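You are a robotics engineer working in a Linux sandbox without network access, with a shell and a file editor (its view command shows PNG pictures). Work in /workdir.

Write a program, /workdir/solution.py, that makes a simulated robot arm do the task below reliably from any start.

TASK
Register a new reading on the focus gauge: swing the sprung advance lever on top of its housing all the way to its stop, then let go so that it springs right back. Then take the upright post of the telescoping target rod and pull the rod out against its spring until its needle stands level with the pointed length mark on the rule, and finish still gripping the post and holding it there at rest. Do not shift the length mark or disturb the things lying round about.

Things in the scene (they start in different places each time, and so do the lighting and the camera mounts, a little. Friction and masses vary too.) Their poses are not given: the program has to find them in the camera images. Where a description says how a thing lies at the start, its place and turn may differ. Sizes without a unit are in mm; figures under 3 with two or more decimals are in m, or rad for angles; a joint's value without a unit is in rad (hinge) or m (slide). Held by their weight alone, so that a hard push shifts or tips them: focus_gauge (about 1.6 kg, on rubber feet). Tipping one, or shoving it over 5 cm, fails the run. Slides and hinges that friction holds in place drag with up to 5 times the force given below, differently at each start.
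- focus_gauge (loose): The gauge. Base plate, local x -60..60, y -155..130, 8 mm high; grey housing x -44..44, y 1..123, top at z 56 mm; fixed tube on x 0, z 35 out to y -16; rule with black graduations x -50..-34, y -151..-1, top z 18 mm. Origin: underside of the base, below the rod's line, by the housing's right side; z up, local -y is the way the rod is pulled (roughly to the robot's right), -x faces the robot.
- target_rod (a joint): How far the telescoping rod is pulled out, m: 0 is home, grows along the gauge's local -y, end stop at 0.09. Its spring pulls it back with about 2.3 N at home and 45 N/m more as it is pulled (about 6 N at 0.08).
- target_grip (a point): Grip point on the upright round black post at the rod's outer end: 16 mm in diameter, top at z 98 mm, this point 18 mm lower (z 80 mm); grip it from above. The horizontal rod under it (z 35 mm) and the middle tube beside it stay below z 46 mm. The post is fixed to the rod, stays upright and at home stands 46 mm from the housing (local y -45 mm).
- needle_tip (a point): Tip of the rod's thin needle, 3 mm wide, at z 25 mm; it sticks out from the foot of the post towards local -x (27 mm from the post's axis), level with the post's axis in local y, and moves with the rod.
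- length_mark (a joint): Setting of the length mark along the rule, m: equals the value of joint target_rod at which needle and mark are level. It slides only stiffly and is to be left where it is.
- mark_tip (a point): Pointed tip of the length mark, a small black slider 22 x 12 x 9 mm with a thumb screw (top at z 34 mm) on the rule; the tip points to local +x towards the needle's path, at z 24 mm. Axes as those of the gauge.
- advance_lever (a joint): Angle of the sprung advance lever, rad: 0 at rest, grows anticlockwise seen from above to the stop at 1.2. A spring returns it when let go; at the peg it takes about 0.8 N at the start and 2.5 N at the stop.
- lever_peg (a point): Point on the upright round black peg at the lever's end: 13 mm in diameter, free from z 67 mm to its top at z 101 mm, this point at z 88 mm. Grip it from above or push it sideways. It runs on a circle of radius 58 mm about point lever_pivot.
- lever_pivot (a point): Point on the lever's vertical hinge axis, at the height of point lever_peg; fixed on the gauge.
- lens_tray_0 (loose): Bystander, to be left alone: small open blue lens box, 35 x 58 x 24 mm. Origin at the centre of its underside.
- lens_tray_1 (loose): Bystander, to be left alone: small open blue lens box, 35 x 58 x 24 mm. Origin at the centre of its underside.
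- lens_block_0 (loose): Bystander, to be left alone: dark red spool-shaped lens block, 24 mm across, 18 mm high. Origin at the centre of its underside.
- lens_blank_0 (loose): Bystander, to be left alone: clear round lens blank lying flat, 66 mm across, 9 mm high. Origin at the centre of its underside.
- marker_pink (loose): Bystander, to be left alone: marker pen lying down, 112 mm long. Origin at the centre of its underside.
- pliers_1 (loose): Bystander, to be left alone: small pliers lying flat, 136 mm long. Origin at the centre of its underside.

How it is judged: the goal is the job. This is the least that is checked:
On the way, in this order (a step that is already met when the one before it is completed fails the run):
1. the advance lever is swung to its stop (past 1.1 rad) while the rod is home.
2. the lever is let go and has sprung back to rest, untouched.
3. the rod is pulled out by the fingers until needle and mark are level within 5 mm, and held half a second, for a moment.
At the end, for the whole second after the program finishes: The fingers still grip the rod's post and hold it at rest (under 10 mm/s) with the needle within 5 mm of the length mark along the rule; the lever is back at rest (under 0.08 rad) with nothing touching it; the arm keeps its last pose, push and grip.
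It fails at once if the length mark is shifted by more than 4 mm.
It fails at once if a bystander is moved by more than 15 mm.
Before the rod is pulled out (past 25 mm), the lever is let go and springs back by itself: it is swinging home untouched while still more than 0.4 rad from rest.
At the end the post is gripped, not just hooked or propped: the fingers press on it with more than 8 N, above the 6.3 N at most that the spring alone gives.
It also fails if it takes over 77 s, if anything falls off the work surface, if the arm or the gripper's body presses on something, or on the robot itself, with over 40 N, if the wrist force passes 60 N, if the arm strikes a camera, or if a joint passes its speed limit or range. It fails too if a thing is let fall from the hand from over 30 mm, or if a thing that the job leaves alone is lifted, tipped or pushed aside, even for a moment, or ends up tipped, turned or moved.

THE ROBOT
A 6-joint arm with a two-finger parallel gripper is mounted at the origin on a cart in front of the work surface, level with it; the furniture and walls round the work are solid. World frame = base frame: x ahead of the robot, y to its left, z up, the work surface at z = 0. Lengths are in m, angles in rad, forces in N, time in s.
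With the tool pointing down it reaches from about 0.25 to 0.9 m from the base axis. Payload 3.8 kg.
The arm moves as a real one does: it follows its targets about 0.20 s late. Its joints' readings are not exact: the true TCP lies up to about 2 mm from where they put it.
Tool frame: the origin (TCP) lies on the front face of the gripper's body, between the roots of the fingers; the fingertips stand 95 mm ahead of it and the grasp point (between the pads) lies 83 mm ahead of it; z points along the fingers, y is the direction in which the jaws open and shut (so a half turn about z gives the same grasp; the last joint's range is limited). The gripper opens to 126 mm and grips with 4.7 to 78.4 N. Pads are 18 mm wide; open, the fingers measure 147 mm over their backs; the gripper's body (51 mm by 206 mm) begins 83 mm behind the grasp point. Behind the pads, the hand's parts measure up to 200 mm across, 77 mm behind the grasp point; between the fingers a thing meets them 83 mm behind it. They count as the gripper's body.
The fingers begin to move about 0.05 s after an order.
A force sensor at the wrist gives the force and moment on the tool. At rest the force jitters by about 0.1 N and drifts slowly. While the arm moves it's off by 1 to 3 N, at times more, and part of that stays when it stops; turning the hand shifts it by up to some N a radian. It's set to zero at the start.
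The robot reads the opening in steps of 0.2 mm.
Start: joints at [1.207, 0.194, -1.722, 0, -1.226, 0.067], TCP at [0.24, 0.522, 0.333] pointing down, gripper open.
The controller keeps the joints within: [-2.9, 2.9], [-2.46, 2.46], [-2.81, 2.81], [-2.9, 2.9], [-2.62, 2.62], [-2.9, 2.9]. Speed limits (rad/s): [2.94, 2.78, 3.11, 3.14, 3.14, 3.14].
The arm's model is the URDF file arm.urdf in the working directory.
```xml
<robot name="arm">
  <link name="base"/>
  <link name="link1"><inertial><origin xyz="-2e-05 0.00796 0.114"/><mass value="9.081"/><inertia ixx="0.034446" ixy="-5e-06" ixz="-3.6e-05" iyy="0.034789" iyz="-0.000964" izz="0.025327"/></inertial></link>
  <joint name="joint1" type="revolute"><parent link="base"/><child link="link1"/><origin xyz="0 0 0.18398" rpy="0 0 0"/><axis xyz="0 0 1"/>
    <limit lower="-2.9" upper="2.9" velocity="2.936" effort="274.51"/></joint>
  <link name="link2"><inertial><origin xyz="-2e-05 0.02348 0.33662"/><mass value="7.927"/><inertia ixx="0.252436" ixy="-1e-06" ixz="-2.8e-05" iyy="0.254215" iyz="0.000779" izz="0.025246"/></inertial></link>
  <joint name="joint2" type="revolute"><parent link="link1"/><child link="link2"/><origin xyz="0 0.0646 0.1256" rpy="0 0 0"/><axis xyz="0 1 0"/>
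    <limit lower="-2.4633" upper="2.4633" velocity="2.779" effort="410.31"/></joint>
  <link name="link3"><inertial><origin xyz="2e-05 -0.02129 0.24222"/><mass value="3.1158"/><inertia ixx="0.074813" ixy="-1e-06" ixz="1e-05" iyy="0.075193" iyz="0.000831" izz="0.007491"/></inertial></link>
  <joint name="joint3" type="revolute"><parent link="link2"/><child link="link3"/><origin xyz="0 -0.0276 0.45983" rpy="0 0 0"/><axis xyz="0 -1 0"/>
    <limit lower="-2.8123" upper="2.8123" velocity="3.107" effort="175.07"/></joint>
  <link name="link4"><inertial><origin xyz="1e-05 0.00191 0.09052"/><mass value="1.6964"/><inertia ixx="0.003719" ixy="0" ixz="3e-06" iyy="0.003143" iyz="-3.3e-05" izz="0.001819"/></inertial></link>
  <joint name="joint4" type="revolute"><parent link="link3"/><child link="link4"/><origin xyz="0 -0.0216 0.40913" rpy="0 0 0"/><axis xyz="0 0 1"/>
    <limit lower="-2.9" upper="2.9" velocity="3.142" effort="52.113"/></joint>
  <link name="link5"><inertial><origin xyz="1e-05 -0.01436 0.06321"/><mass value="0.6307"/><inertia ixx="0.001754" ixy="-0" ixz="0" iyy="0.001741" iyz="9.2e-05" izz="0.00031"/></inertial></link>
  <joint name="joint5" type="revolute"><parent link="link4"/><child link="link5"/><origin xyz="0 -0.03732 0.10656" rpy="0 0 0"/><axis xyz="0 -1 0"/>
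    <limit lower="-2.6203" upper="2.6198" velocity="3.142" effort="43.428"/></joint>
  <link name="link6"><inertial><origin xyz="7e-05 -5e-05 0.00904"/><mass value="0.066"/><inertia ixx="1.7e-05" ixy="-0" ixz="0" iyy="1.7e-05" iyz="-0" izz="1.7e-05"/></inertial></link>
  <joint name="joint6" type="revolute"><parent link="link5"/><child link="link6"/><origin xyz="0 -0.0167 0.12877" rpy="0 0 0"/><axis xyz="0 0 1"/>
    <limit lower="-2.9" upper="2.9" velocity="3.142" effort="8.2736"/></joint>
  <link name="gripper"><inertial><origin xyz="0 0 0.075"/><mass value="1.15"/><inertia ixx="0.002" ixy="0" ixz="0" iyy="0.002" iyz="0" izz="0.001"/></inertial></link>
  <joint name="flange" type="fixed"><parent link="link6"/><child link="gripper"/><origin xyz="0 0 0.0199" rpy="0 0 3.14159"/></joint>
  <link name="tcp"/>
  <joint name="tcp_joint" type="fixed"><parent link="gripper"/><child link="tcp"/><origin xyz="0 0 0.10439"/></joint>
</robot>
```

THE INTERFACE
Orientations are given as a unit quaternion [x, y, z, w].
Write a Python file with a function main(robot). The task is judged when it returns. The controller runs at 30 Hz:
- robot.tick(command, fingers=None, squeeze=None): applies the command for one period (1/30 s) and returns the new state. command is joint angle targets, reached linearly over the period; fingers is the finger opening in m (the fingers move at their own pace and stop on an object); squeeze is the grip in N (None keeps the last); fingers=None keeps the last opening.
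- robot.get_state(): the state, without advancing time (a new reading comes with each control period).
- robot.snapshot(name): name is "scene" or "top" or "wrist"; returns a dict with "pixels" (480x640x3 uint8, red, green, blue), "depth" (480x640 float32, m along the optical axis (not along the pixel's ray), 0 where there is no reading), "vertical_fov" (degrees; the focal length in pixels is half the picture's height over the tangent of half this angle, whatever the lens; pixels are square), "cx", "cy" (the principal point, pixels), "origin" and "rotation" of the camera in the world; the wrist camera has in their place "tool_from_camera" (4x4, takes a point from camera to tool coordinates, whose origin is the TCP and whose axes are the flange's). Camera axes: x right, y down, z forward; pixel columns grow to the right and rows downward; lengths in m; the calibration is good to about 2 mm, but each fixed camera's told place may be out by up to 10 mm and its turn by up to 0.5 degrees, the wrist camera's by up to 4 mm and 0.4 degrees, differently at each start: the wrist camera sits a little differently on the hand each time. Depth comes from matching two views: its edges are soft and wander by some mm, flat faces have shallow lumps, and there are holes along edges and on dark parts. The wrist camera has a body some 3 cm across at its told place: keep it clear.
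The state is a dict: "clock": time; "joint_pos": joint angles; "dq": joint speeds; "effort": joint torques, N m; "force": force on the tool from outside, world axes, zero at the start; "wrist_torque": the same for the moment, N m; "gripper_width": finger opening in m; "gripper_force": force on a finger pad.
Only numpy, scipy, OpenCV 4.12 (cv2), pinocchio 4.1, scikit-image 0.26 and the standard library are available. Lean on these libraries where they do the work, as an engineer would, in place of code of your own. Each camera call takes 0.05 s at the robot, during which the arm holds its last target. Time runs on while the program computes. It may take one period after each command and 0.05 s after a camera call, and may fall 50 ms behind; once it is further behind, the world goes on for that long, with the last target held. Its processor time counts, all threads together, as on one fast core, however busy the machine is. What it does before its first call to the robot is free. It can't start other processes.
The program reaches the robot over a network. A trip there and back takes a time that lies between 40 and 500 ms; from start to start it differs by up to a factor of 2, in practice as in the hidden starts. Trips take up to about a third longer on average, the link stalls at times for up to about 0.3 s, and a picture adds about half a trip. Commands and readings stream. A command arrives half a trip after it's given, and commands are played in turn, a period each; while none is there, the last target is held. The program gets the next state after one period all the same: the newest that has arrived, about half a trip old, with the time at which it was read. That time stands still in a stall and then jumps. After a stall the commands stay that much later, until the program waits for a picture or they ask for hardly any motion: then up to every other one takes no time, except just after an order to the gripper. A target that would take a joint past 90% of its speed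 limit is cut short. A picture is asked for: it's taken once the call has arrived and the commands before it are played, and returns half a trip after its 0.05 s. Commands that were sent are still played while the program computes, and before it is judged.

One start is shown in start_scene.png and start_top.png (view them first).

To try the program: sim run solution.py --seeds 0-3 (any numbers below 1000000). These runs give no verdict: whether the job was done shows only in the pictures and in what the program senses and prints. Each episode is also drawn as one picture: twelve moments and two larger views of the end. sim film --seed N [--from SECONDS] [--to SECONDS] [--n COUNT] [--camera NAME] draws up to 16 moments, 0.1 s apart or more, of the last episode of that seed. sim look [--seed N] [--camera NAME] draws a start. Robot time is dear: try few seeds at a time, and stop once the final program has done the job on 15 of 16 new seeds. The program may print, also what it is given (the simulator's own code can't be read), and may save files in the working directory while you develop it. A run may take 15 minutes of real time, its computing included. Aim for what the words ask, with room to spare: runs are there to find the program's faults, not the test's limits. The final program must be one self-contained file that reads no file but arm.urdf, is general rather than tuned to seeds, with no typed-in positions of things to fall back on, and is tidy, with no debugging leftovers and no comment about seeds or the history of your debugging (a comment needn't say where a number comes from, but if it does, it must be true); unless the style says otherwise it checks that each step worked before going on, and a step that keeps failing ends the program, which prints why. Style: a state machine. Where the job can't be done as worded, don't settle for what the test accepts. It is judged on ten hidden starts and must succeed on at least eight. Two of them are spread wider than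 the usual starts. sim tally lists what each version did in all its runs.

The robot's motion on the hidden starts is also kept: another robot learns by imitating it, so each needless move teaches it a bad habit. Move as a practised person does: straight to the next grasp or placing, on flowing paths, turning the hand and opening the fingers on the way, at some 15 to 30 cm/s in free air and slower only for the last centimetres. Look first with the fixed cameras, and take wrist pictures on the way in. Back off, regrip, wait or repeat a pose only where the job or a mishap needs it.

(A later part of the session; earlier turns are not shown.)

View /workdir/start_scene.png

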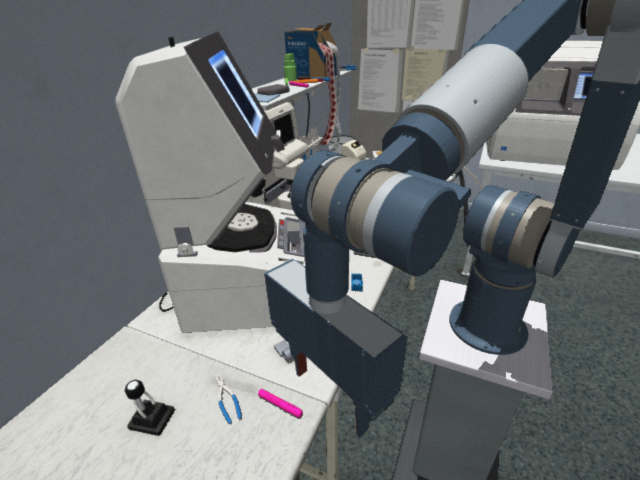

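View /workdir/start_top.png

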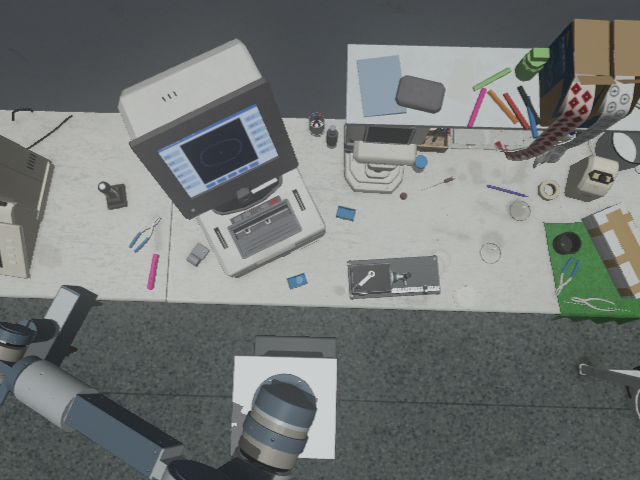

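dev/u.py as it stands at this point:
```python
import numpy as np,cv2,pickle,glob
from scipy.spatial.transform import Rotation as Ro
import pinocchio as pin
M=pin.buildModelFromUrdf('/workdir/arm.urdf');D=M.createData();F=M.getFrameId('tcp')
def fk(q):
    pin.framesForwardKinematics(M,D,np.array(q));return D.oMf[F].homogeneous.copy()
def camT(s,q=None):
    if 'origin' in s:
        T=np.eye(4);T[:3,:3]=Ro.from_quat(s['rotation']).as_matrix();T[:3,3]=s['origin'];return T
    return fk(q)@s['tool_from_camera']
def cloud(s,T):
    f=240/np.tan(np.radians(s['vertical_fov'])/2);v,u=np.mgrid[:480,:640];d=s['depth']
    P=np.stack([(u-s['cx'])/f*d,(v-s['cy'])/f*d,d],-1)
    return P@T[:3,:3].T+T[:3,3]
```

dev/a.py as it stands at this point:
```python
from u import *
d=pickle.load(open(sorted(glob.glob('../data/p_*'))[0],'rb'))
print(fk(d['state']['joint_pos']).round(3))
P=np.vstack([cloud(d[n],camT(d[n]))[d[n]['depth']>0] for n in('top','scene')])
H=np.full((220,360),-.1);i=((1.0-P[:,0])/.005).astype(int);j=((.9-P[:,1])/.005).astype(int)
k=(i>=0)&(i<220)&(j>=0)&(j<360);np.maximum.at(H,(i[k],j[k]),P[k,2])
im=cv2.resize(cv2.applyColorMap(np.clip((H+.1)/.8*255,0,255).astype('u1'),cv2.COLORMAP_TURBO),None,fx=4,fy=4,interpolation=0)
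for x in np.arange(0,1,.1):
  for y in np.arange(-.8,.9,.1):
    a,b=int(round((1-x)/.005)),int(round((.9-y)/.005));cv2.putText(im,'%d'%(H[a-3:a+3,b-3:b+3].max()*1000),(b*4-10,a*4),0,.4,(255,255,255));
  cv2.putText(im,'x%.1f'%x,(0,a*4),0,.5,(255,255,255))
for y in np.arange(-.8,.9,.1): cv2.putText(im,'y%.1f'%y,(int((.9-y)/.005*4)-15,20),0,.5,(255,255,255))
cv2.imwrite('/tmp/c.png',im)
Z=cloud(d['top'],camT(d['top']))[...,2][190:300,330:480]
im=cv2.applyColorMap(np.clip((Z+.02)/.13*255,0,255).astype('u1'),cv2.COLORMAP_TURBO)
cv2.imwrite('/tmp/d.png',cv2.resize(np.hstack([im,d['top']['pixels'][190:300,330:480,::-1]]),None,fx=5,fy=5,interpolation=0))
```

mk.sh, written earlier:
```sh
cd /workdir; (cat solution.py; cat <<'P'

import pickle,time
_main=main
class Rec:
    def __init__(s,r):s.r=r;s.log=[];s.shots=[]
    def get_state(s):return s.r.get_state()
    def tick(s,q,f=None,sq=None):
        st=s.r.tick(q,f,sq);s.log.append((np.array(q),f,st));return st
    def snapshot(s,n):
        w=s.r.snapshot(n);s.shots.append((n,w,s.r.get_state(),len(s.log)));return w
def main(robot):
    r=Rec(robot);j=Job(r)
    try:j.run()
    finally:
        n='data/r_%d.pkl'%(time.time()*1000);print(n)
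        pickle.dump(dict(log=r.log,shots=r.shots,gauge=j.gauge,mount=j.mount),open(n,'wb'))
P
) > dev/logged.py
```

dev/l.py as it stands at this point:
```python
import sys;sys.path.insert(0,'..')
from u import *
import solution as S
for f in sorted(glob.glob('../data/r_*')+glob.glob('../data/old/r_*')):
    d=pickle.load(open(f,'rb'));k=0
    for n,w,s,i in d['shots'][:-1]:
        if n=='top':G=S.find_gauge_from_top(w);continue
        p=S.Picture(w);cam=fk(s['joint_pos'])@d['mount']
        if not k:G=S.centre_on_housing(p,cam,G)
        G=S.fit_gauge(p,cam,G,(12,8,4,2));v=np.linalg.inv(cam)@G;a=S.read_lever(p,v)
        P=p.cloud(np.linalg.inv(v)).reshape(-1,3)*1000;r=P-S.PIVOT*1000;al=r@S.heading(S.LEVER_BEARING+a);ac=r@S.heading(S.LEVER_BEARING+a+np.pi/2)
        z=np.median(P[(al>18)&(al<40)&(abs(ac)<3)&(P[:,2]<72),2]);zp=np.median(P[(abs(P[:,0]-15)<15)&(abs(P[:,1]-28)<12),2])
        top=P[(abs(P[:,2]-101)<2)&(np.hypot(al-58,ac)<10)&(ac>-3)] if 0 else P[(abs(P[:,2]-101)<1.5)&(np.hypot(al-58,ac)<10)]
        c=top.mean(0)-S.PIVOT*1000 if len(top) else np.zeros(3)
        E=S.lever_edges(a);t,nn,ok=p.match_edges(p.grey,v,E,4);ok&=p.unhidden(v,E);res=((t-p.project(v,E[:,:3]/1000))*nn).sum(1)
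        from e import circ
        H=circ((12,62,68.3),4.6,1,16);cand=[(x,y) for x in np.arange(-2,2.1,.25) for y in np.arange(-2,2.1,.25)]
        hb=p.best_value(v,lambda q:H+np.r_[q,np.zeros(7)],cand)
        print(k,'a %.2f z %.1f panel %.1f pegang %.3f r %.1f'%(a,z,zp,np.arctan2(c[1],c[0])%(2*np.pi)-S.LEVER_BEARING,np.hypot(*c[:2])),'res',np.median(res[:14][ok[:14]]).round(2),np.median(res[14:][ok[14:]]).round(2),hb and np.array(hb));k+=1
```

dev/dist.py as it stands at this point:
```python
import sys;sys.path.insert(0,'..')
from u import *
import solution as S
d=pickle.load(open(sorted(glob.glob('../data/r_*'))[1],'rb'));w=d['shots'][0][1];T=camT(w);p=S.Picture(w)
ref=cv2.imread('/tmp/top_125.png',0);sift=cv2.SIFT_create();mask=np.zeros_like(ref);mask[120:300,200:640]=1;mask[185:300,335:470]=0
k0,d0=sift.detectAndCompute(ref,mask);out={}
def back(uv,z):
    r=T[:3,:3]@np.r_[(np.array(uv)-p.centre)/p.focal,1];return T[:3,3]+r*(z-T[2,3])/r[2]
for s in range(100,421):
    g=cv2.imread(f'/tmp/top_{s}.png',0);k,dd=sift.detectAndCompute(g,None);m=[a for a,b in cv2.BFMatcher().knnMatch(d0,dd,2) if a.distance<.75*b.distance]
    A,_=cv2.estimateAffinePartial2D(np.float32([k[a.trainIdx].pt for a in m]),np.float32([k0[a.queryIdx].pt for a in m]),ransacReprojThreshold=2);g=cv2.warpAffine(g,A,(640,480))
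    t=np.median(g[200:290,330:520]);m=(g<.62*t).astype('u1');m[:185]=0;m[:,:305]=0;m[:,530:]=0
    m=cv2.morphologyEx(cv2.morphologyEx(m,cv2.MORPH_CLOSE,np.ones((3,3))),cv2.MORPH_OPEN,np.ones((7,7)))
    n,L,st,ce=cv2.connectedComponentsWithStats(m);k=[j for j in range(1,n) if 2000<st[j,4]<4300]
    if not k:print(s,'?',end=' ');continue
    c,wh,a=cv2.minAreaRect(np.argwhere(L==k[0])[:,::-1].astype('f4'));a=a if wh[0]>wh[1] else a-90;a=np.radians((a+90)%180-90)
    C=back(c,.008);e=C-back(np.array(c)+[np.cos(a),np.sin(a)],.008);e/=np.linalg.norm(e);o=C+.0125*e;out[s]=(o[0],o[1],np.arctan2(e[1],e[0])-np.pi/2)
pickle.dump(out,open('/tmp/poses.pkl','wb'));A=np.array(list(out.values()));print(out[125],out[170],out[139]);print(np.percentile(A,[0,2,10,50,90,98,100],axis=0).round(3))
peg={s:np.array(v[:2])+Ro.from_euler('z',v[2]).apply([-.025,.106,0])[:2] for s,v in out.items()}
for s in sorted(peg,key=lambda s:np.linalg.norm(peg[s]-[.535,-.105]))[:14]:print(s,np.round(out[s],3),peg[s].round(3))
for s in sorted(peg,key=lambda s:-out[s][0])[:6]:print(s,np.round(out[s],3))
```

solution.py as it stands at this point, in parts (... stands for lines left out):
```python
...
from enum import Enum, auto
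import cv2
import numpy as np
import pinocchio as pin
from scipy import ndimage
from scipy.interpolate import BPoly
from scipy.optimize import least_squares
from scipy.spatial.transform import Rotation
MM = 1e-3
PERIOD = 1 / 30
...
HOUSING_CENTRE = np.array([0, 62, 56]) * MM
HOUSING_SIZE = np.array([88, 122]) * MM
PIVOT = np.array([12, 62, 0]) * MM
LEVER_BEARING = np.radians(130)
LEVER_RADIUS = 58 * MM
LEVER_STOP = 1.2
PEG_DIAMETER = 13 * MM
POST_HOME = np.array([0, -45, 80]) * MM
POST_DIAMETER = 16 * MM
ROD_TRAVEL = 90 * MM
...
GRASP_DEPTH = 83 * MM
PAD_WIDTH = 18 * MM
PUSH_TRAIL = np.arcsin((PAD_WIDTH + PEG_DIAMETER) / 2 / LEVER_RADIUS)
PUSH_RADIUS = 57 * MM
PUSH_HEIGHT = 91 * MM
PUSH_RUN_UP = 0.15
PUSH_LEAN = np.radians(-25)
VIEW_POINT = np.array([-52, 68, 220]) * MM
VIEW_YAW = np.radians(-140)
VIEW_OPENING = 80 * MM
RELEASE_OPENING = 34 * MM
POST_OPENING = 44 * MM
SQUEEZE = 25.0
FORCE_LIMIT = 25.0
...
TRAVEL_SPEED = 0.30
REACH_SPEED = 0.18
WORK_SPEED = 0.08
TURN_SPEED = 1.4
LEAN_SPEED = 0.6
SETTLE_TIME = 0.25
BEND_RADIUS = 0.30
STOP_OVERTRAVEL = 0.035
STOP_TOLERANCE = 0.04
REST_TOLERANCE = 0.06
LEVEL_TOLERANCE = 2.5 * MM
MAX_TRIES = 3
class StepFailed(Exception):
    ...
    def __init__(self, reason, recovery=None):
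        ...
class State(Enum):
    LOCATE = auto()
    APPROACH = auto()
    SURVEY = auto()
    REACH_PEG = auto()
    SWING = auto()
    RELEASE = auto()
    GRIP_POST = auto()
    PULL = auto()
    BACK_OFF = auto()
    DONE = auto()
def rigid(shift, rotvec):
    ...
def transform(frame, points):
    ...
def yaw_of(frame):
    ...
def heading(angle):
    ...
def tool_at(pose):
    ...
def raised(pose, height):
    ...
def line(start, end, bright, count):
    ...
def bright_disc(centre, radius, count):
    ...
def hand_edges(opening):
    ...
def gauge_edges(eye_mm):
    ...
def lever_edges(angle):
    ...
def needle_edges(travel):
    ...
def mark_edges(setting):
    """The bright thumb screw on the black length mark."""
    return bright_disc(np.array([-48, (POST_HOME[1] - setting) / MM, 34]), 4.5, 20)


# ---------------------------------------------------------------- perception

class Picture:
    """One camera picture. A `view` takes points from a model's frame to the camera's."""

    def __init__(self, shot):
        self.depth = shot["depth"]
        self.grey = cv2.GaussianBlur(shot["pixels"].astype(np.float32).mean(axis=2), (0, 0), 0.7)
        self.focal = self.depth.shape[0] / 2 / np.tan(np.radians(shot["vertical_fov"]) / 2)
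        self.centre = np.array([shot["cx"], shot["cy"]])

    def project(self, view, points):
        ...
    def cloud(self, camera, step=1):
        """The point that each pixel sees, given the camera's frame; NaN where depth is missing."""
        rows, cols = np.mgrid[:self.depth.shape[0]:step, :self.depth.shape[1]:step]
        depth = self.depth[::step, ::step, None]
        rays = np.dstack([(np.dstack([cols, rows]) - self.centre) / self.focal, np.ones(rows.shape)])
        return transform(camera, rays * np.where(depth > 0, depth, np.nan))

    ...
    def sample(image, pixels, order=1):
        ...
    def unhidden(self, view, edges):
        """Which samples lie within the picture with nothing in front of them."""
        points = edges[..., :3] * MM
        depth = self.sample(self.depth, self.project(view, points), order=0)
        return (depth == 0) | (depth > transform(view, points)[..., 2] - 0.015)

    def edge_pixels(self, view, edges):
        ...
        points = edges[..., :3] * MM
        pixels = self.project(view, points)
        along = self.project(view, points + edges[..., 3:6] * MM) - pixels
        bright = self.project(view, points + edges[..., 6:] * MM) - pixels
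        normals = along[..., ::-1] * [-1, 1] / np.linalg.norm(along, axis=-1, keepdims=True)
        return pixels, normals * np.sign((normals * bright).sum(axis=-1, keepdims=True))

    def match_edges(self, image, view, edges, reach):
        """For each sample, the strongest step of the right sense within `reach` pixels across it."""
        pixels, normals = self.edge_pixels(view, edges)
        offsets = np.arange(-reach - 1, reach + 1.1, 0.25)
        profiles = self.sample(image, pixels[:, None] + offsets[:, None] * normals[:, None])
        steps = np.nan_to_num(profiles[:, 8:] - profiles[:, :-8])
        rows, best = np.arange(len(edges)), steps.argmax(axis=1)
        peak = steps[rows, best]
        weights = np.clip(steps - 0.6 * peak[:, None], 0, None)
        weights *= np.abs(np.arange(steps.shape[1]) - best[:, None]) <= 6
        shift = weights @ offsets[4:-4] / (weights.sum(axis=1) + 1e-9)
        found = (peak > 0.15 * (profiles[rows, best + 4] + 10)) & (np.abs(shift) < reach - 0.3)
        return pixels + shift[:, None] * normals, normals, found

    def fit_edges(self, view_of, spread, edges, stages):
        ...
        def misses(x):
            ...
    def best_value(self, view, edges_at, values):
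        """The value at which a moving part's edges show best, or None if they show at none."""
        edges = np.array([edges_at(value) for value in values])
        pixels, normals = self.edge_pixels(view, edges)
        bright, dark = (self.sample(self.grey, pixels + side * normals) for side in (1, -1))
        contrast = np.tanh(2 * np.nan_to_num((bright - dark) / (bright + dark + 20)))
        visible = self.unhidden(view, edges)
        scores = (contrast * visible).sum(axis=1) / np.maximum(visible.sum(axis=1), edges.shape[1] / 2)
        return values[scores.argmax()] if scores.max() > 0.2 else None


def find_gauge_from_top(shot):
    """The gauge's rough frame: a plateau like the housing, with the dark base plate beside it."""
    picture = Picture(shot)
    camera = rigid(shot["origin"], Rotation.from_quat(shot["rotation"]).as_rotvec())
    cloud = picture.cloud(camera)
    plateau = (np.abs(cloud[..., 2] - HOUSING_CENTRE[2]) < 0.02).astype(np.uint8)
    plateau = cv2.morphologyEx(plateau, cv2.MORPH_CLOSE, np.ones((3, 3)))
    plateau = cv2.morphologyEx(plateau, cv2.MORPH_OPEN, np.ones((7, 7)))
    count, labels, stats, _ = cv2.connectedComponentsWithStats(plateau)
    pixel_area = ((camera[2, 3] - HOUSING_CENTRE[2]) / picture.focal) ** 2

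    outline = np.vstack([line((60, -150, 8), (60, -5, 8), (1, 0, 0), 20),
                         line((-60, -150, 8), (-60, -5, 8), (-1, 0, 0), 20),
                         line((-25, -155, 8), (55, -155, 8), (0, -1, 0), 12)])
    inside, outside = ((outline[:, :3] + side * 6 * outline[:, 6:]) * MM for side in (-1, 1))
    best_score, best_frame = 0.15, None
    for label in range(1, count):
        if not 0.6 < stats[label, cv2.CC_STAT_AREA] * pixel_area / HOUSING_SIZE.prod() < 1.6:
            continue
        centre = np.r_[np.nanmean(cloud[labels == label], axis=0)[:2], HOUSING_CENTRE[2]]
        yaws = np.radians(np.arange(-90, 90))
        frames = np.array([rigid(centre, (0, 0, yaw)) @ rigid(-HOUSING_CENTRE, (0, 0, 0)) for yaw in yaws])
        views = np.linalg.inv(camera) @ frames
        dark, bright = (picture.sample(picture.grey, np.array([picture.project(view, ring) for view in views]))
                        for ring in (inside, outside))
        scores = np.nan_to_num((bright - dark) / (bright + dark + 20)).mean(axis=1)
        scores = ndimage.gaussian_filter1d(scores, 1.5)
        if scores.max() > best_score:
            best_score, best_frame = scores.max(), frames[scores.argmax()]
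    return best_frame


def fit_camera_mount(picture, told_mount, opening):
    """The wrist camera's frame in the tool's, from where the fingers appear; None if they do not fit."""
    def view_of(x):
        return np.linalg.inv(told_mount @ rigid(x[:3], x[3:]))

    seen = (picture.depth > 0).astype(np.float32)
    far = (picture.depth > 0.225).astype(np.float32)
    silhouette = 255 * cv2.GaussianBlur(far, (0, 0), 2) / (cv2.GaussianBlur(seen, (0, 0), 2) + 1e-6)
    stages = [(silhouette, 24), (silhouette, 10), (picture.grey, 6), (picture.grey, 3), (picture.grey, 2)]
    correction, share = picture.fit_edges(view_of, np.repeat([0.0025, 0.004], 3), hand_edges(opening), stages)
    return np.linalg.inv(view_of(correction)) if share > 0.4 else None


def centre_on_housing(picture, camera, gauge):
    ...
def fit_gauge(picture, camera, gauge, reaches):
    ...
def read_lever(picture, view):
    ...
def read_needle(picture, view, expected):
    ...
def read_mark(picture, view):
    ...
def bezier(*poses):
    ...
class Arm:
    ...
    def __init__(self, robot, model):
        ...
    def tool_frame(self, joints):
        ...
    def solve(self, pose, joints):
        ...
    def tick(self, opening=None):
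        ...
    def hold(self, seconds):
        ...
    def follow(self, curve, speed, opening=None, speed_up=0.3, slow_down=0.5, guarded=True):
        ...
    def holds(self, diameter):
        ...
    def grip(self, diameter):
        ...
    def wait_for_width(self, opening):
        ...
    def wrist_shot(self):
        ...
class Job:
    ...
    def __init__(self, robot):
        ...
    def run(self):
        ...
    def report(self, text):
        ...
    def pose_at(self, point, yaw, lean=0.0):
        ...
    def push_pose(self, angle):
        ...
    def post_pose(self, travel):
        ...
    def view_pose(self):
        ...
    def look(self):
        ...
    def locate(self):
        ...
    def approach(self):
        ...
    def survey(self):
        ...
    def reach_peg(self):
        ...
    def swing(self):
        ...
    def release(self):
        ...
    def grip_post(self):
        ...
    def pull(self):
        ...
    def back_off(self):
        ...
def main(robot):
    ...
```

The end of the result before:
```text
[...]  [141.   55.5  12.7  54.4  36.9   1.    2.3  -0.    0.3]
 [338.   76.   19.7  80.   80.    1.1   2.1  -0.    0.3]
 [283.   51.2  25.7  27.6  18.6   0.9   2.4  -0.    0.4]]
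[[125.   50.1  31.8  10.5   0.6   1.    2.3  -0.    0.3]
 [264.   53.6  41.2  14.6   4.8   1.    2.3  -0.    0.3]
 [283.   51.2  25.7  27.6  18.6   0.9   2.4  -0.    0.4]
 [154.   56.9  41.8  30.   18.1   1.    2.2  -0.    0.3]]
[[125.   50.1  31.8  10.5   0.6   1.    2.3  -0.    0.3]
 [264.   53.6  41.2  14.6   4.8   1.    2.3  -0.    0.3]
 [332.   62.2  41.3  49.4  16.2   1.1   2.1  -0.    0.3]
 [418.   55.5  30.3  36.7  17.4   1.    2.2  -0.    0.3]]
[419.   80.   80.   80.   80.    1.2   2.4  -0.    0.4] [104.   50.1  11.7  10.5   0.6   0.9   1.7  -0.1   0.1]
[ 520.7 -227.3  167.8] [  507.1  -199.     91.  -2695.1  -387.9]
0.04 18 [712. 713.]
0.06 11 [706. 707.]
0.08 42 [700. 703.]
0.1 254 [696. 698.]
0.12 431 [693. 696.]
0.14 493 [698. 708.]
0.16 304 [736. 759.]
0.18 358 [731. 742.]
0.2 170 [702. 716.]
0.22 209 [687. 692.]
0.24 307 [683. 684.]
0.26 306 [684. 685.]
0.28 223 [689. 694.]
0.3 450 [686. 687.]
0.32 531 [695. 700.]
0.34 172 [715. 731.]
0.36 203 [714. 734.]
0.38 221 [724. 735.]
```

```bash
cd /workdir; mv data/r_* data/old; sh dev/mk.sh; for s in 141 287 264; do sim run dev/logged.py --seeds $s; done; cd dev;  python3 s.py 4 ../data/r_* | awk '/shot/ || ($1>170 && $1<262)' | cut -c1-130; cd ..; sim film --seed 141 --from 5 --to 9.5 --n 12 --camera scene
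```

View /tmp/c.png

```text
seed 141: ran (15.18 s, 0.13 s of it while the program computed)
  peaks (forces smoothed over 0.04 s; joint_speed as a share of its limit): {'wrist_N': 8.96, 'joint_speed': 0.29}
  printed:
      5.0 s  gauge at (0.545, -0.254), turned 2 deg; mark at 56.6 mm
      9.3 s  lever at 1.20 rad, wrist force 7.8 N
     10.0 s  lever back at -0.01 rad
     13.2 s  needle at 56.9 mm, +0.5 mm from the mark; grip 25 N, wrist force 8.8 N
     13.7 s  done
    data/r_1799218000126.pkl
seed 141 drawn, picture: /workdir/pics/film_13_141.png
1 run
seed 287: ran (1.85 s)
  peaks (forces smoothed over 0.04 s; joint_speed as a share of its limit): {'wrist_N': 0.03, 'joint_speed': 0.0}
  printed:
      0.0 s  LOCATE failed: the top camera does not show the gauge
      0.0 s  LOCATE failed: the top camera does not show the gauge
      0.0 s  LOCATE failed: the top camera does not show the gauge
      0.0 s  giving up
    data/r_1799218012947.pkl
1 run
seed 264: ran (14.97 s)
  peaks (forces smoothed over 0.04 s; joint_speed as a share of its limit): {'wrist_N': 8.29, 'joint_speed': 0.29}
  printed:
      5.0 s  gauge at (0.578, -0.308), turned -2 deg; mark at 56.0 mm
      9.2 s  lever at 1.20 rad, wrist force 6.9 N
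      9.9 s  lever back at -0.01 rad
     13.1 s  needle at 56.8 mm, +1.3 mm from the mark; grip 25 N, wrist force 8.3 N
     13.6 s  done
    data/r_1799218028873.pkl
seed 264 drawn, picture: /workdir/pics/film_15_264.png
1 run
shot 134 4.98 [0. 0. 0.] 0.0 -0.009999999999999842 0.056610917176869294 0.00025 [ 0.6 -0.1 -0.3]
shot 252 9.22 [-0.2  0.1  1.1] 0.0091 1.2000000000000013 None 0.00025 [-0.5  4.9 -4.5]
shot 268 10.02 [-0.8 -0.4  0. ] 0.006 -0.009999999999999842 None 0.00025 [0.8 0.5 0.1]
shot 357 13.24 [-0.3 -0.3  0.1] 0.0045 None 0.05639257298546624 0.05689257298546624 [0.2 5.3 7. ]
173 6.37 [-10.3 106.  156.7] ang -0.229 cmd -0.418 r 49.3 F [ 1.1 -1.1  0.2] rad -1.5 tan -0.5 w 0.4 g 0.0
177 6.50 [ -7.7 112.2 138.9] ang -0.325 cmd -0.420 r 53.9 F [ 0.6 -0.6  0.7] rad -0.8 tan -0.3 w 0.4 g 0.0
181 6.64 [ -3.9 114.6 117.9] ang -0.405 cmd -0.421 r 54.9 F [ 0.8 -0.6 -0.7] rad -0.8 tan -0.6 w 0.4 g 0.0
185 6.77 [ -1.4 115.  104.5] ang -0.451 cmd -0.420 r 54.7 F [ 0.1 -0.9 -1.2] rad -0.9 tan 0.2 w 0.4 g 0.0
189 6.91 [ -2.7 116.3  95.4] ang -0.434 cmd -0.389 r 56.3 F [ 0.  -0.5 -1.2] rad -0.5 tan 0.1 w 0.4 g 0.0
193 7.04 [ -3.2 116.6  92.8] ang -0.426 cmd -0.289 r 56.6 F [ 0.7 -0.7 -0.2] rad -0.8 tan -0.5 w 0.4 g 0.0
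197 7.17 [ -4.  115.9  91.9] ang -0.409 cmd -0.173 r 56.2 F [ 1.6 -0.7 -0.6] rad -1.1 tan -1.4 w 0.4 g 0.0
201 7.30 [-10.  112.9  88.1] ang -0.291 cmd -0.056 r 55.4 F [ 0.6  0.1 -1.1] rad -0.1 tan -0.6 w 0.4 g 0.0
205 7.43 [-14.5 112.4  86.4] ang -0.214 cmd 0.060 r 57.0 F [ 2.4 -0.5  0.5] rad -1.6 tan -1.9 w 0.4 g 0.6
209 7.58 [-18.9 109.4  86.5] ang -0.120 cmd 0.177 r 56.6 F [ 2.1 -1.3  0.4] rad -2.2 tan -1.0 w 0.4 g 0.7
213 7.71 [-23.8 105.9  86.4] ang -0.014 cmd 0.294 r 56.6 F [ 2.8 -1.  -0.2] rad -2.6 tan -1.5 w 0.4 g 0.9
217 7.84 [-28.6 101.9  86.5] ang 0.097 cmd 0.410 r 56.9 F [ 4.5 -0.3 -0.3] rad -3.4 tan -2.9 w 0.4 g 1.0
221 7.97 [-33.1  97.2  86.5] ang 0.210 cmd 0.527 r 57.2 F [ 3.6  1.3 -0.1] rad -2.1 tan -3.2 w 0.4 g 1.0
225 8.11 [-37.1  92.1  86.5] ang 0.323 cmd 0.643 r 57.6 F [2.7 1.5 0.2] rad -1.5 tan -2.7 w 0.4 g 1.0
229 8.24 [-40.5  86.5  86.5] ang 0.436 cmd 0.760 r 57.9 F [2.5 2.3 0.4] rad -1.3 tan -3.2 w 0.4 g 1.0
233 8.37 [-42.9  81.1  86.4] ang 0.537 cmd 0.866 r 58.2 F [ 2.1  2.3 -1.6] rad -1.2 tan -2.9 w 0.4 g 1.2
237 8.50 [-44.5  77.3  86.4] ang 0.607 cmd 0.936 r 58.5 F [ 2.6  1.8 -0.6] rad -2.0 tan -2.4 w 0.4 g 1.0
241 8.63 [-45.2  72.6  86.4] ang 0.689 cmd 0.963 r 58.2 F [-0.4  2.2 -0.4] rad 0.8 tan -2.1 w 0.4 g 1.0
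245 8.77 [-45.8  66.2  86.7] ang 0.800 cmd 0.964 r 57.9 F [ 2.8  2.4 -2.7] rad -2.6 tan -2.6 w 0.4 g 1.6
249 8.91 [-45.9  61.1  87. ] ang 0.887 cmd 0.964 r 57.9 F [ 3.7  3.6 -4.1] rad -3.7 tan -3.5 w 0.4 g 1.9
253 9.30 [-45.7  57.7  89.6] ang 0.948 cmd 0.964 r 57.9 F [ 0.   5.3 -4.7] rad -0.4 tan -5.3 w 0.4 g 2.4
257 9.43 [-45.6  57.3  90.1] ang 0.954 cmd 0.964 r 57.8 F [-0.   5.  -4.9] rad -0.4 tan -5.0 w 0.4 g 2.4
261 9.56 [-45.   56.8  90.5] ang 0.963 cmd 0.964 r 57.2 F [ 0.6  0.5 -0.1] rad -0.7 tan -0.4 w 17.8 g 0.0
picture: /workdir/pics/part_2_141.png
Traceback (most recent call last):
  File "/workdir/dev/s.py", line 19, in <module>
    rows.append(np.hstack(I[:3]+I[-1:]))
                ~~~~~~~~~^^^^^^^^^^^^^^
ValueError: need at least one array to concatenate
```

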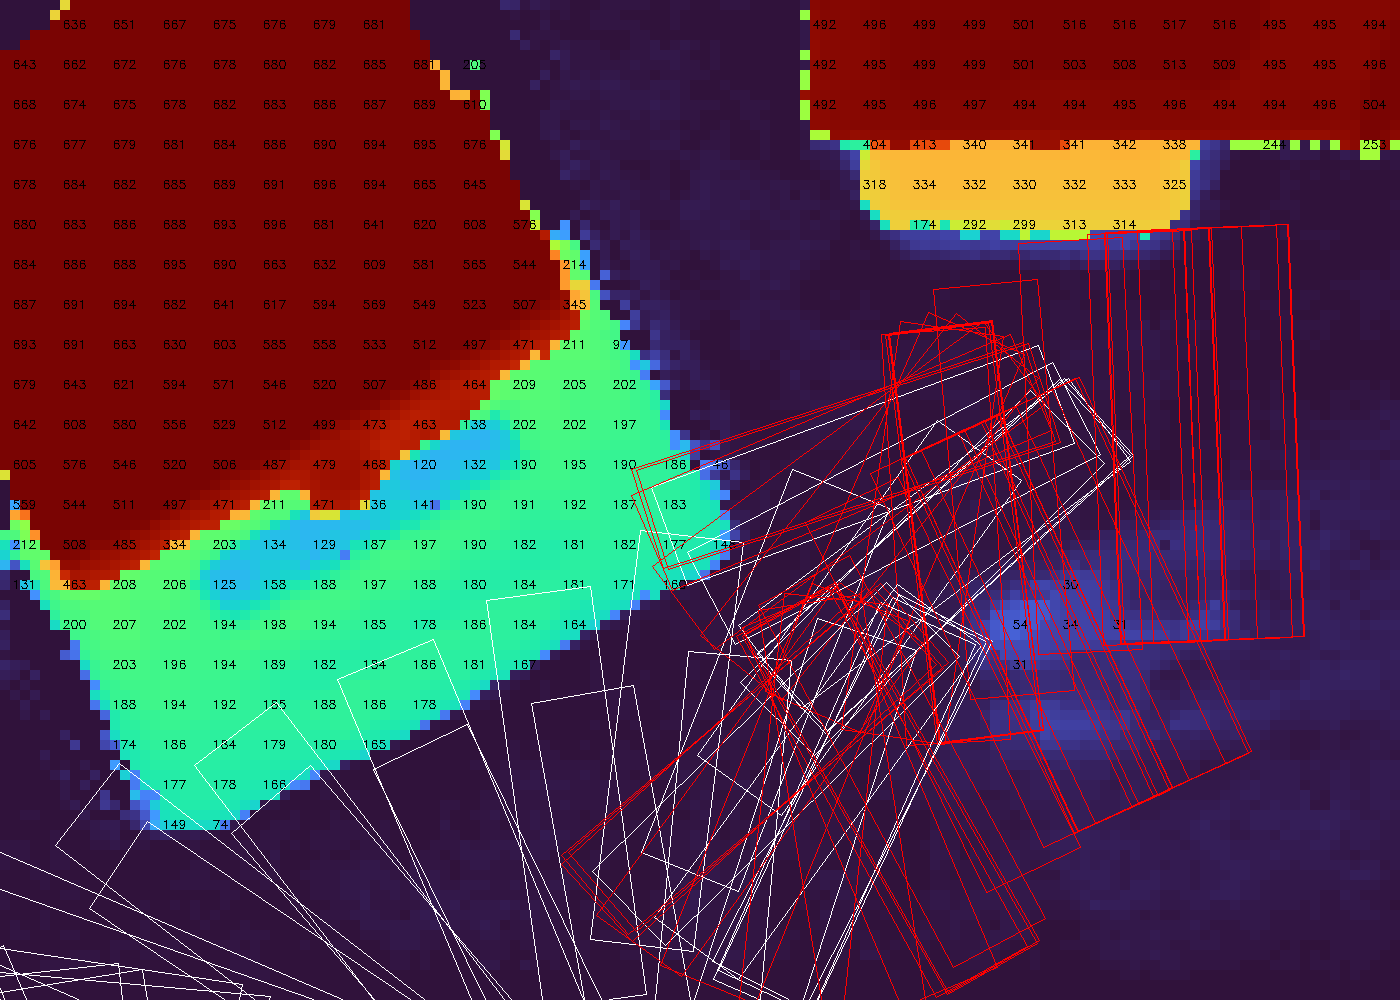

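```bash
cd /workdir/dev; mv ../data/r_1799218012947.pkl ../data/f287.pkl; python3 - <<'E'
from u import *
d=pickle.load(open('../data/f287.pkl','rb'));R=[]
for _,w,_,_ in d['shots'][:2]:
    Z=cloud(w,camT(w))[...,2][190:310,290:450]
    im=cv2.applyColorMap(np.clip((Z+.02)/.13*255,0,255).astype('u1'),cv2.COLORMAP_TURBO);im[w['depth'][190:310,290:450]==0]=0
    R.append(im)
cv2.imwrite('/tmp/d.png',cv2.resize(np.hstack(R+[w['pixels'][190:310,290:450,::-1]]),None,fx=4,fy=4,interpolation=0))
I=[cv2.imread(f'/tmp/top_{s}.png')[180:320,290:500] for s in (116,173,261,273,339,340,365,414,338)]
cv2.imwrite('/tmp/c.png',cv2.resize(np.vstack([np.hstack(I[k:k+3]) for k in(0,3,6)]),None,fx=2,fy=2))
E
```

View /tmp/d.png

View /tmp/c.png

View /workdir/pics/part_2_141.png

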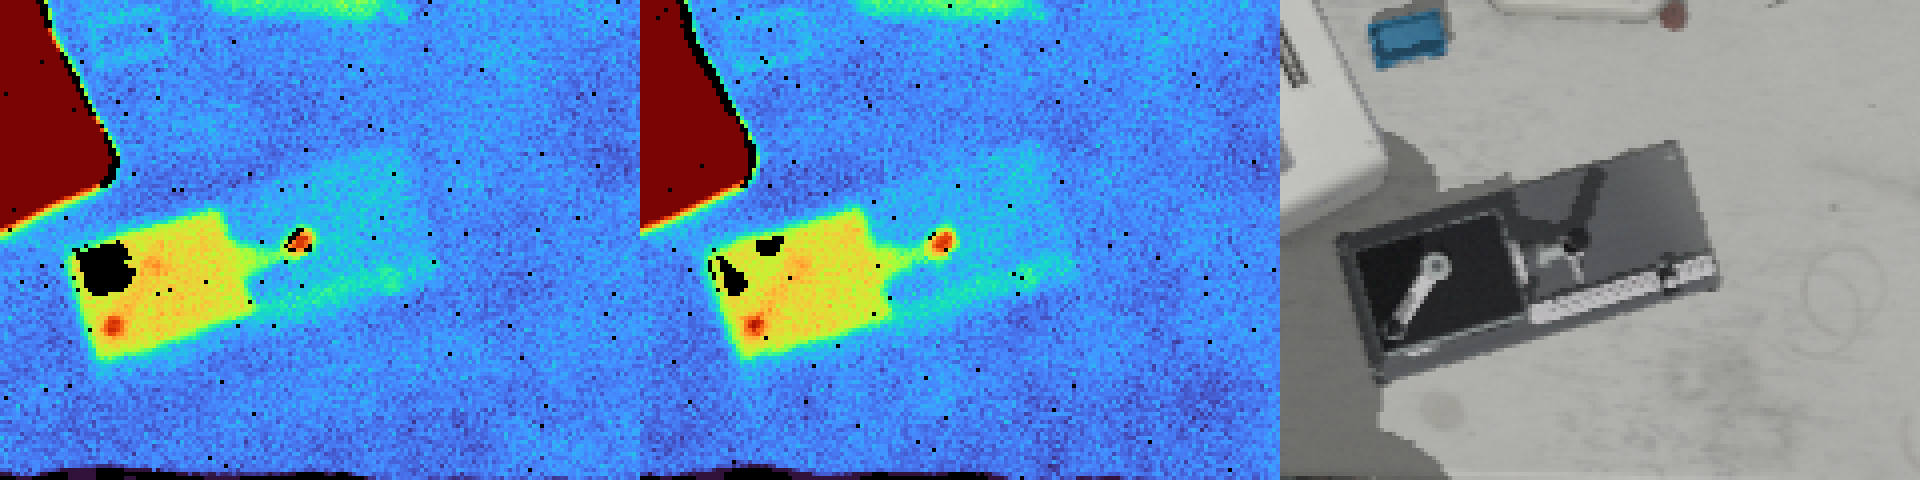

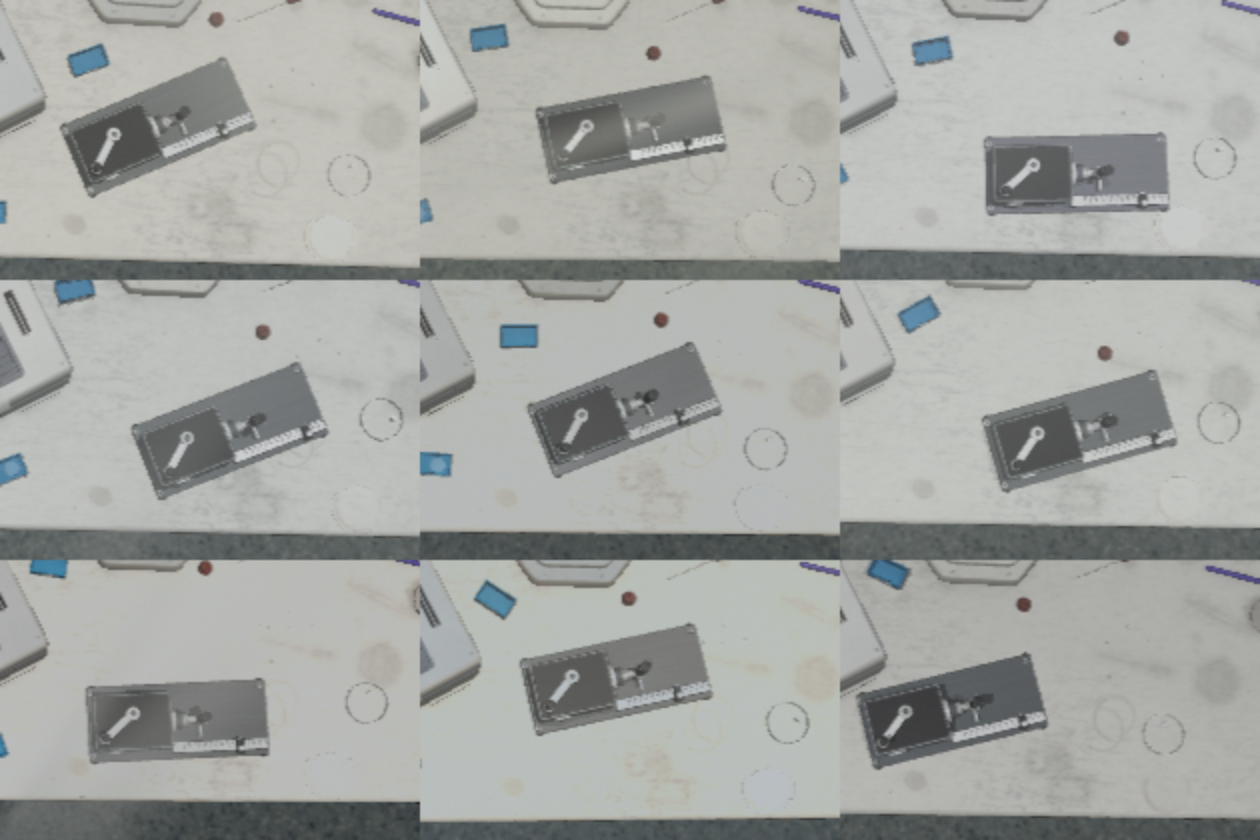

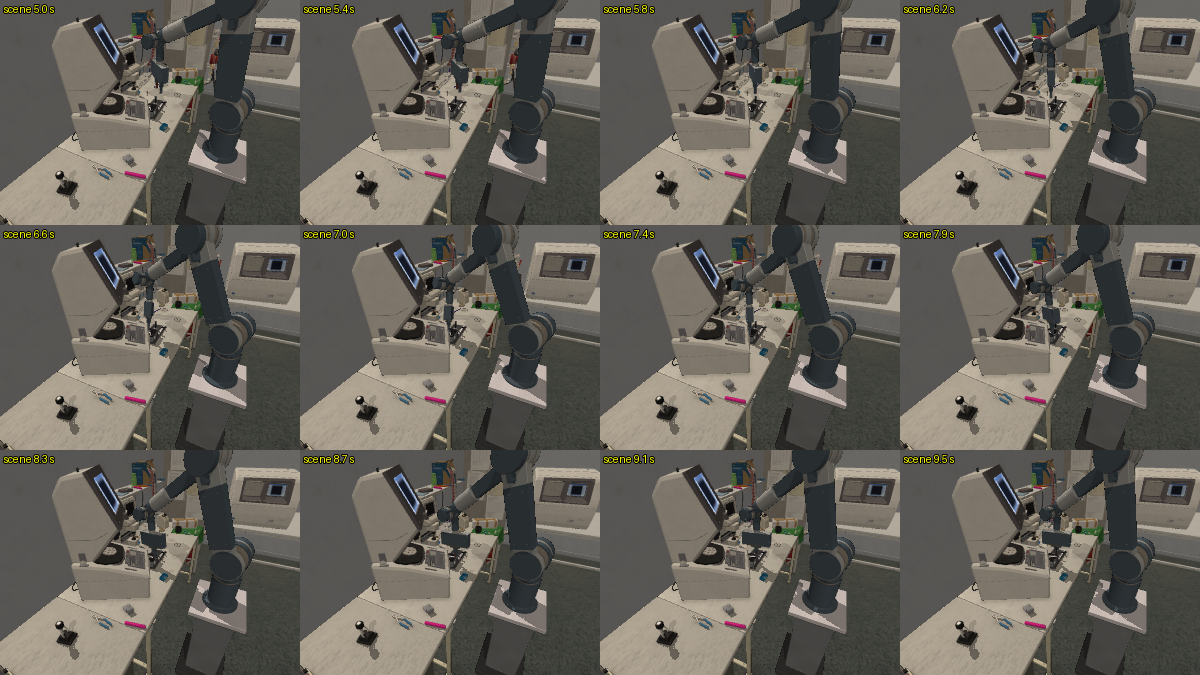

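```bash
cd /workdir; python3 - <<'E'
s=open('solution.py').read()
def rep(a,b):
    global s
    assert a in s,a
    s=s.replace(a,b)
rep('''"""One camera picture. A `view` takes points from a model's frame to the camera's."""''','''"""One camera picture, its depth holes filled. A `view` takes points from a model's frame to the camera's."""''')
rep('''        self.depth = shot["depth"]
''','''        nearest = ndimage.distance_transform_edt(shot["depth"] == 0, return_distances=False, return_indices=True)
        self.depth = shot["depth"][tuple(nearest)]
''')
rep("given the camera's frame; NaN where depth is missing.","given the camera's frame.")
rep('''        depth = self.depth[::step, ::step, None]
''','')
rep("rays * np.where(depth > 0, depth, np.nan))","rays * self.depth[::step, ::step, None])")
rep("return (depth == 0) | (depth > transform(view, points)[..., 2] - 0.015)","return depth > transform(view, points)[..., 2] - 0.015")
rep('''    seen = (picture.depth > 0).astype(np.float32)
    far = (picture.depth > 0.225).astype(np.float32)
    silhouette = 255 * cv2.GaussianBlur(far, (0, 0), 2) / (cv2.GaussianBlur(seen, (0, 0), 2) + 1e-6)
''','''    beyond_fingers = (picture.depth > 0.225).astype(np.float32)
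    silhouette = 255 * cv2.GaussianBlur(beyond_fingers, (0, 0), 2)
''')
rep('''        edges = np.array([edges_at(value) for value in values])
        pixels, normals = self.edge_pixels(view, edges)
        bright, dark = (self.sample(self.grey, pixels + side * normals) for side in (1, -1))
        contrast = np.tanh(2 * np.nan_to_num((bright - dark) / (bright + dark + 20)))
        visible = self.unhidden(view, edges)
        scores = (contrast * visible).sum(axis=1) / np.maximum(visible.sum(axis=1), edges.shape[1] / 2)
''','''        edges = np.array([edges_at(value) for value in values])
        visible = self.unhidden(view, edges)
        scores = (self.contrast(*self.edge_pixels(view, edges)) * visible).sum(axis=1)
        scores /= np.maximum(visible.sum(axis=1), edges.shape[1] / 2)
''')
rep('''    def match_edges(''','''    def contrast(self, pixels, offsets):
        """How much brighter the picture is ahead of each pixel than behind it, from -1 to 1."""
        bright, dark = (self.sample(self.grey, pixels + side * offsets) for side in (1, -1))
        return np.tanh(3 * np.nan_to_num((bright - dark) / (bright + dark + 20)))

    def match_edges(''')
a=s.index("def find_gauge_from_top");b=s.index("def fit_camera_mount")
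s=s[:a]+'''def housing_like_places(picture, camera):
    """The centres of the plateaus that have about the housing's height and area."""
    cloud = picture.cloud(camera)
    plateau = (np.abs(cloud[..., 2] - HOUSING_CENTRE[2]) < 0.02).astype(np.uint8)
    plateau = cv2.morphologyEx(plateau, cv2.MORPH_CLOSE, np.ones((3, 3)))
    plateau = cv2.morphologyEx(plateau, cv2.MORPH_OPEN, np.ones((7, 7)))
    count, labels, stats, _ = cv2.connectedComponentsWithStats(plateau)
    pixel_area = ((camera[2, 3] - HOUSING_CENTRE[2]) / picture.focal) ** 2
    sizes = stats[:, cv2.CC_STAT_AREA] * pixel_area / HOUSING_SIZE.prod()
    return [np.r_[cloud[labels == label, :2].mean(axis=0), HOUSING_CENTRE[2]]
            for label in range(1, count) if 0.4 < sizes[label] < 1.8]


def best_gauge_near(picture, camera, housing):
    """The score and frame of the gauge that best explains the picture with its housing near a place."""
    edges, world_view = gauge_edges(np.zeros(3))[::2], np.linalg.inv(camera)
    steps = np.arange(-16, 17, 4) * MM
    places = housing + np.array([(x, y, 0) for x in steps for y in steps])
    pixel_shifts = picture.project(world_view, places) - picture.project(world_view, housing)
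    best_score, best_frame = -np.inf, None
    for yaw in np.radians(np.arange(-80, 81, 2)):
        turned = rigid((0, 0, 0), (0, 0, yaw)) @ rigid(-HOUSING_CENTRE, (0, 0, 0))
        pixels, normals = picture.edge_pixels(world_view @ rigid(housing, (0, 0, 0)) @ turned, edges)
        scores = picture.contrast(pixels + pixel_shifts[:, None], 1.5 * normals).mean(axis=1)
        if scores.max() > best_score:
            best_score, best_frame = scores.max(), rigid(places[scores.argmax()], (0, 0, 0)) @ turned
    return best_score, best_frame


def find_gauge_from_top(shot):
    """The gauge's rough frame, or None if nothing in the picture looks like it."""
    picture = Picture(shot)
    camera = rigid(shot["origin"], Rotation.from_quat(shot["rotation"]).as_rotvec())
    finds = [best_gauge_near(picture, camera, place) for place in housing_like_places(picture, camera)]
    score, frame = max(finds, key=lambda find: find[0], default=(0, None))
    return frame if score > 0.25 else None


'''+s[b:]
open('solution.py','w').write(s)
E
cd dev; cat > st.py <<'E'
import sys;sys.path.insert(0,'..')
from u import *
import solution as S,time
for f in sorted(glob.glob('../data/r_*')+glob.glob('../data/old/r_*')+['../data/f287.pkl']):
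    d=pickle.load(open(f,'rb'))
    for n,w,s,i in d['shots']:
        if n!='top':continue
        t=time.process_time();G=S.find_gauge_from_top(w);t=time.process_time()-t;p=S.Picture(w);T=camT(w)
        print([round(S.best_gauge_near(p,T,h)[0],2) for h in S.housing_like_places(p,T)],'%.2fs'%t,None if d['gauge'] is None else ((G[:2,3]-d['gauge'][:2,3])*1000).round(),np.degrees(S.yaw_of(G)-(0 if d['gauge'] is None else S.yaw_of(d['gauge']))).round(1))
d=pickle.load(open(sorted(glob.glob('../data/old/r_*'))[5],'rb'));w=dict(d['shots'][0][1]);T=camT(w);print(d['gauge'][:2,3])
ref=cv2.imread('/tmp/top_125.png',0);sift=cv2.SIFT_create();mask=np.zeros_like(ref);mask[120:300,200:640]=1;mask[185:300,335:470]=0
k0,d0=sift.detectAndCompute(ref,mask);rs=np.random.RandomState(0);out=[]
for sd,(x,y,a) in pickle.load(open('/tmp/poses.pkl','rb')).items():
    c=cv2.imread(f'/tmp/top_{sd}.png');k,dd=sift.detectAndCompute(c,None);m=[a_ for a_,b in cv2.BFMatcher().knnMatch(d0,dd,2) if a_.distance<.75*b.distance]
    A,_=cv2.estimateAffinePartial2D(np.float32([k[a_.trainIdx].pt for a_ in m]),np.float32([k0[a_.queryIdx].pt for a_ in m]),ransacReprojThreshold=2);w['pixels']=cv2.warpAffine(c,A,(640,480))
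    G=S.rigid((x,y,0),(0,0,a));h=S.transform(G,S.HOUSING_CENTRE)+np.r_[rs.uniform(-9,9,2)/1000,0];sc,F=S.best_gauge_near(S.Picture(w),T,h)
    out.append((sd,sc,np.linalg.norm(F[:2,3]-[x,y])*1000,abs(np.degrees(S.yaw_of(F)-a))))
out=np.array(out);np.set_printoptions(suppress=True,precision=2)
print(out[np.argsort(out[:,1])[:5]],out[np.argsort(-out[:,2])[:5]],out[np.argsort(-out[:,3])[:5]],sep='\n')
E
python3 st.py
```

```text
[np.float32(0.12), np.float32(0.09), np.float32(0.65)] 0.40s None 16.0
[np.float32(0.09), np.float32(0.09), np.float32(0.64)] 0.41s None 18.0
[np.float32(0.12), np.float32(0.09), np.float32(0.64)] 0.29s None 18.0
[np.float32(0.55)] 0.18s [  0. -12.] 0.7
[np.float32(0.12), np.float32(0.09), np.float32(0.61)] 0.39s [-10.   7.] -1.4
[np.float32(0.13), np.float32(0.09), np.float32(0.5)] 0.27s [ 5. -7.] -0.4
[np.float32(0.11), np.float32(0.29), np.float32(0.55)] 0.33s [-1. -1.] -1.3
[np.float32(0.63)] 0.14s [ 5. -7.] -1.4
[np.float32(0.08), np.float32(0.08), np.float32(0.09), np.float32(0.49)] 0.35s [-7. -0.] -0.2
[np.float32(0.12), np.float32(0.13), np.float32(0.09), np.float32(0.62)] 0.39s [ 1. 12.] -0.6
[np.float32(0.08), np.float32(0.08), np.float32(0.65)] 0.31s [-6.  9.] -0.3
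[np.float32(0.1), np.float32(0.08), np.float32(0.7)] 0.31s [-8. -2.] -0.4
[np.float32(0.14), np.float32(0.1), np.float32(0.54)] 0.30s [13.  2.] -0.0
[ 0.58055699 -0.28805277]
[[318.     0.42   4.07   1.08]
 [322.     0.43   1.35   2.17]
 [217.     0.44  22.47   0.09]
 [317.     0.44   5.14   1.9 ]
 [337.     0.45   1.02   0.01]]
[[217.     0.44  22.47   0.09]
 [354.     0.58  19.17   0.04]
 [335.     0.46  17.35   3.36]
 [287.     0.62  15.67   0.35]
 [207.     0.66  14.03   0.52]]
[[335.     0.46  17.35   3.36]
 [275.     0.5    0.22   3.16]
 [139.     0.61   3.54   3.16]
 [372.     0.55   1.19   3.15]
 [291.     0.63   2.09   3.13]]
```

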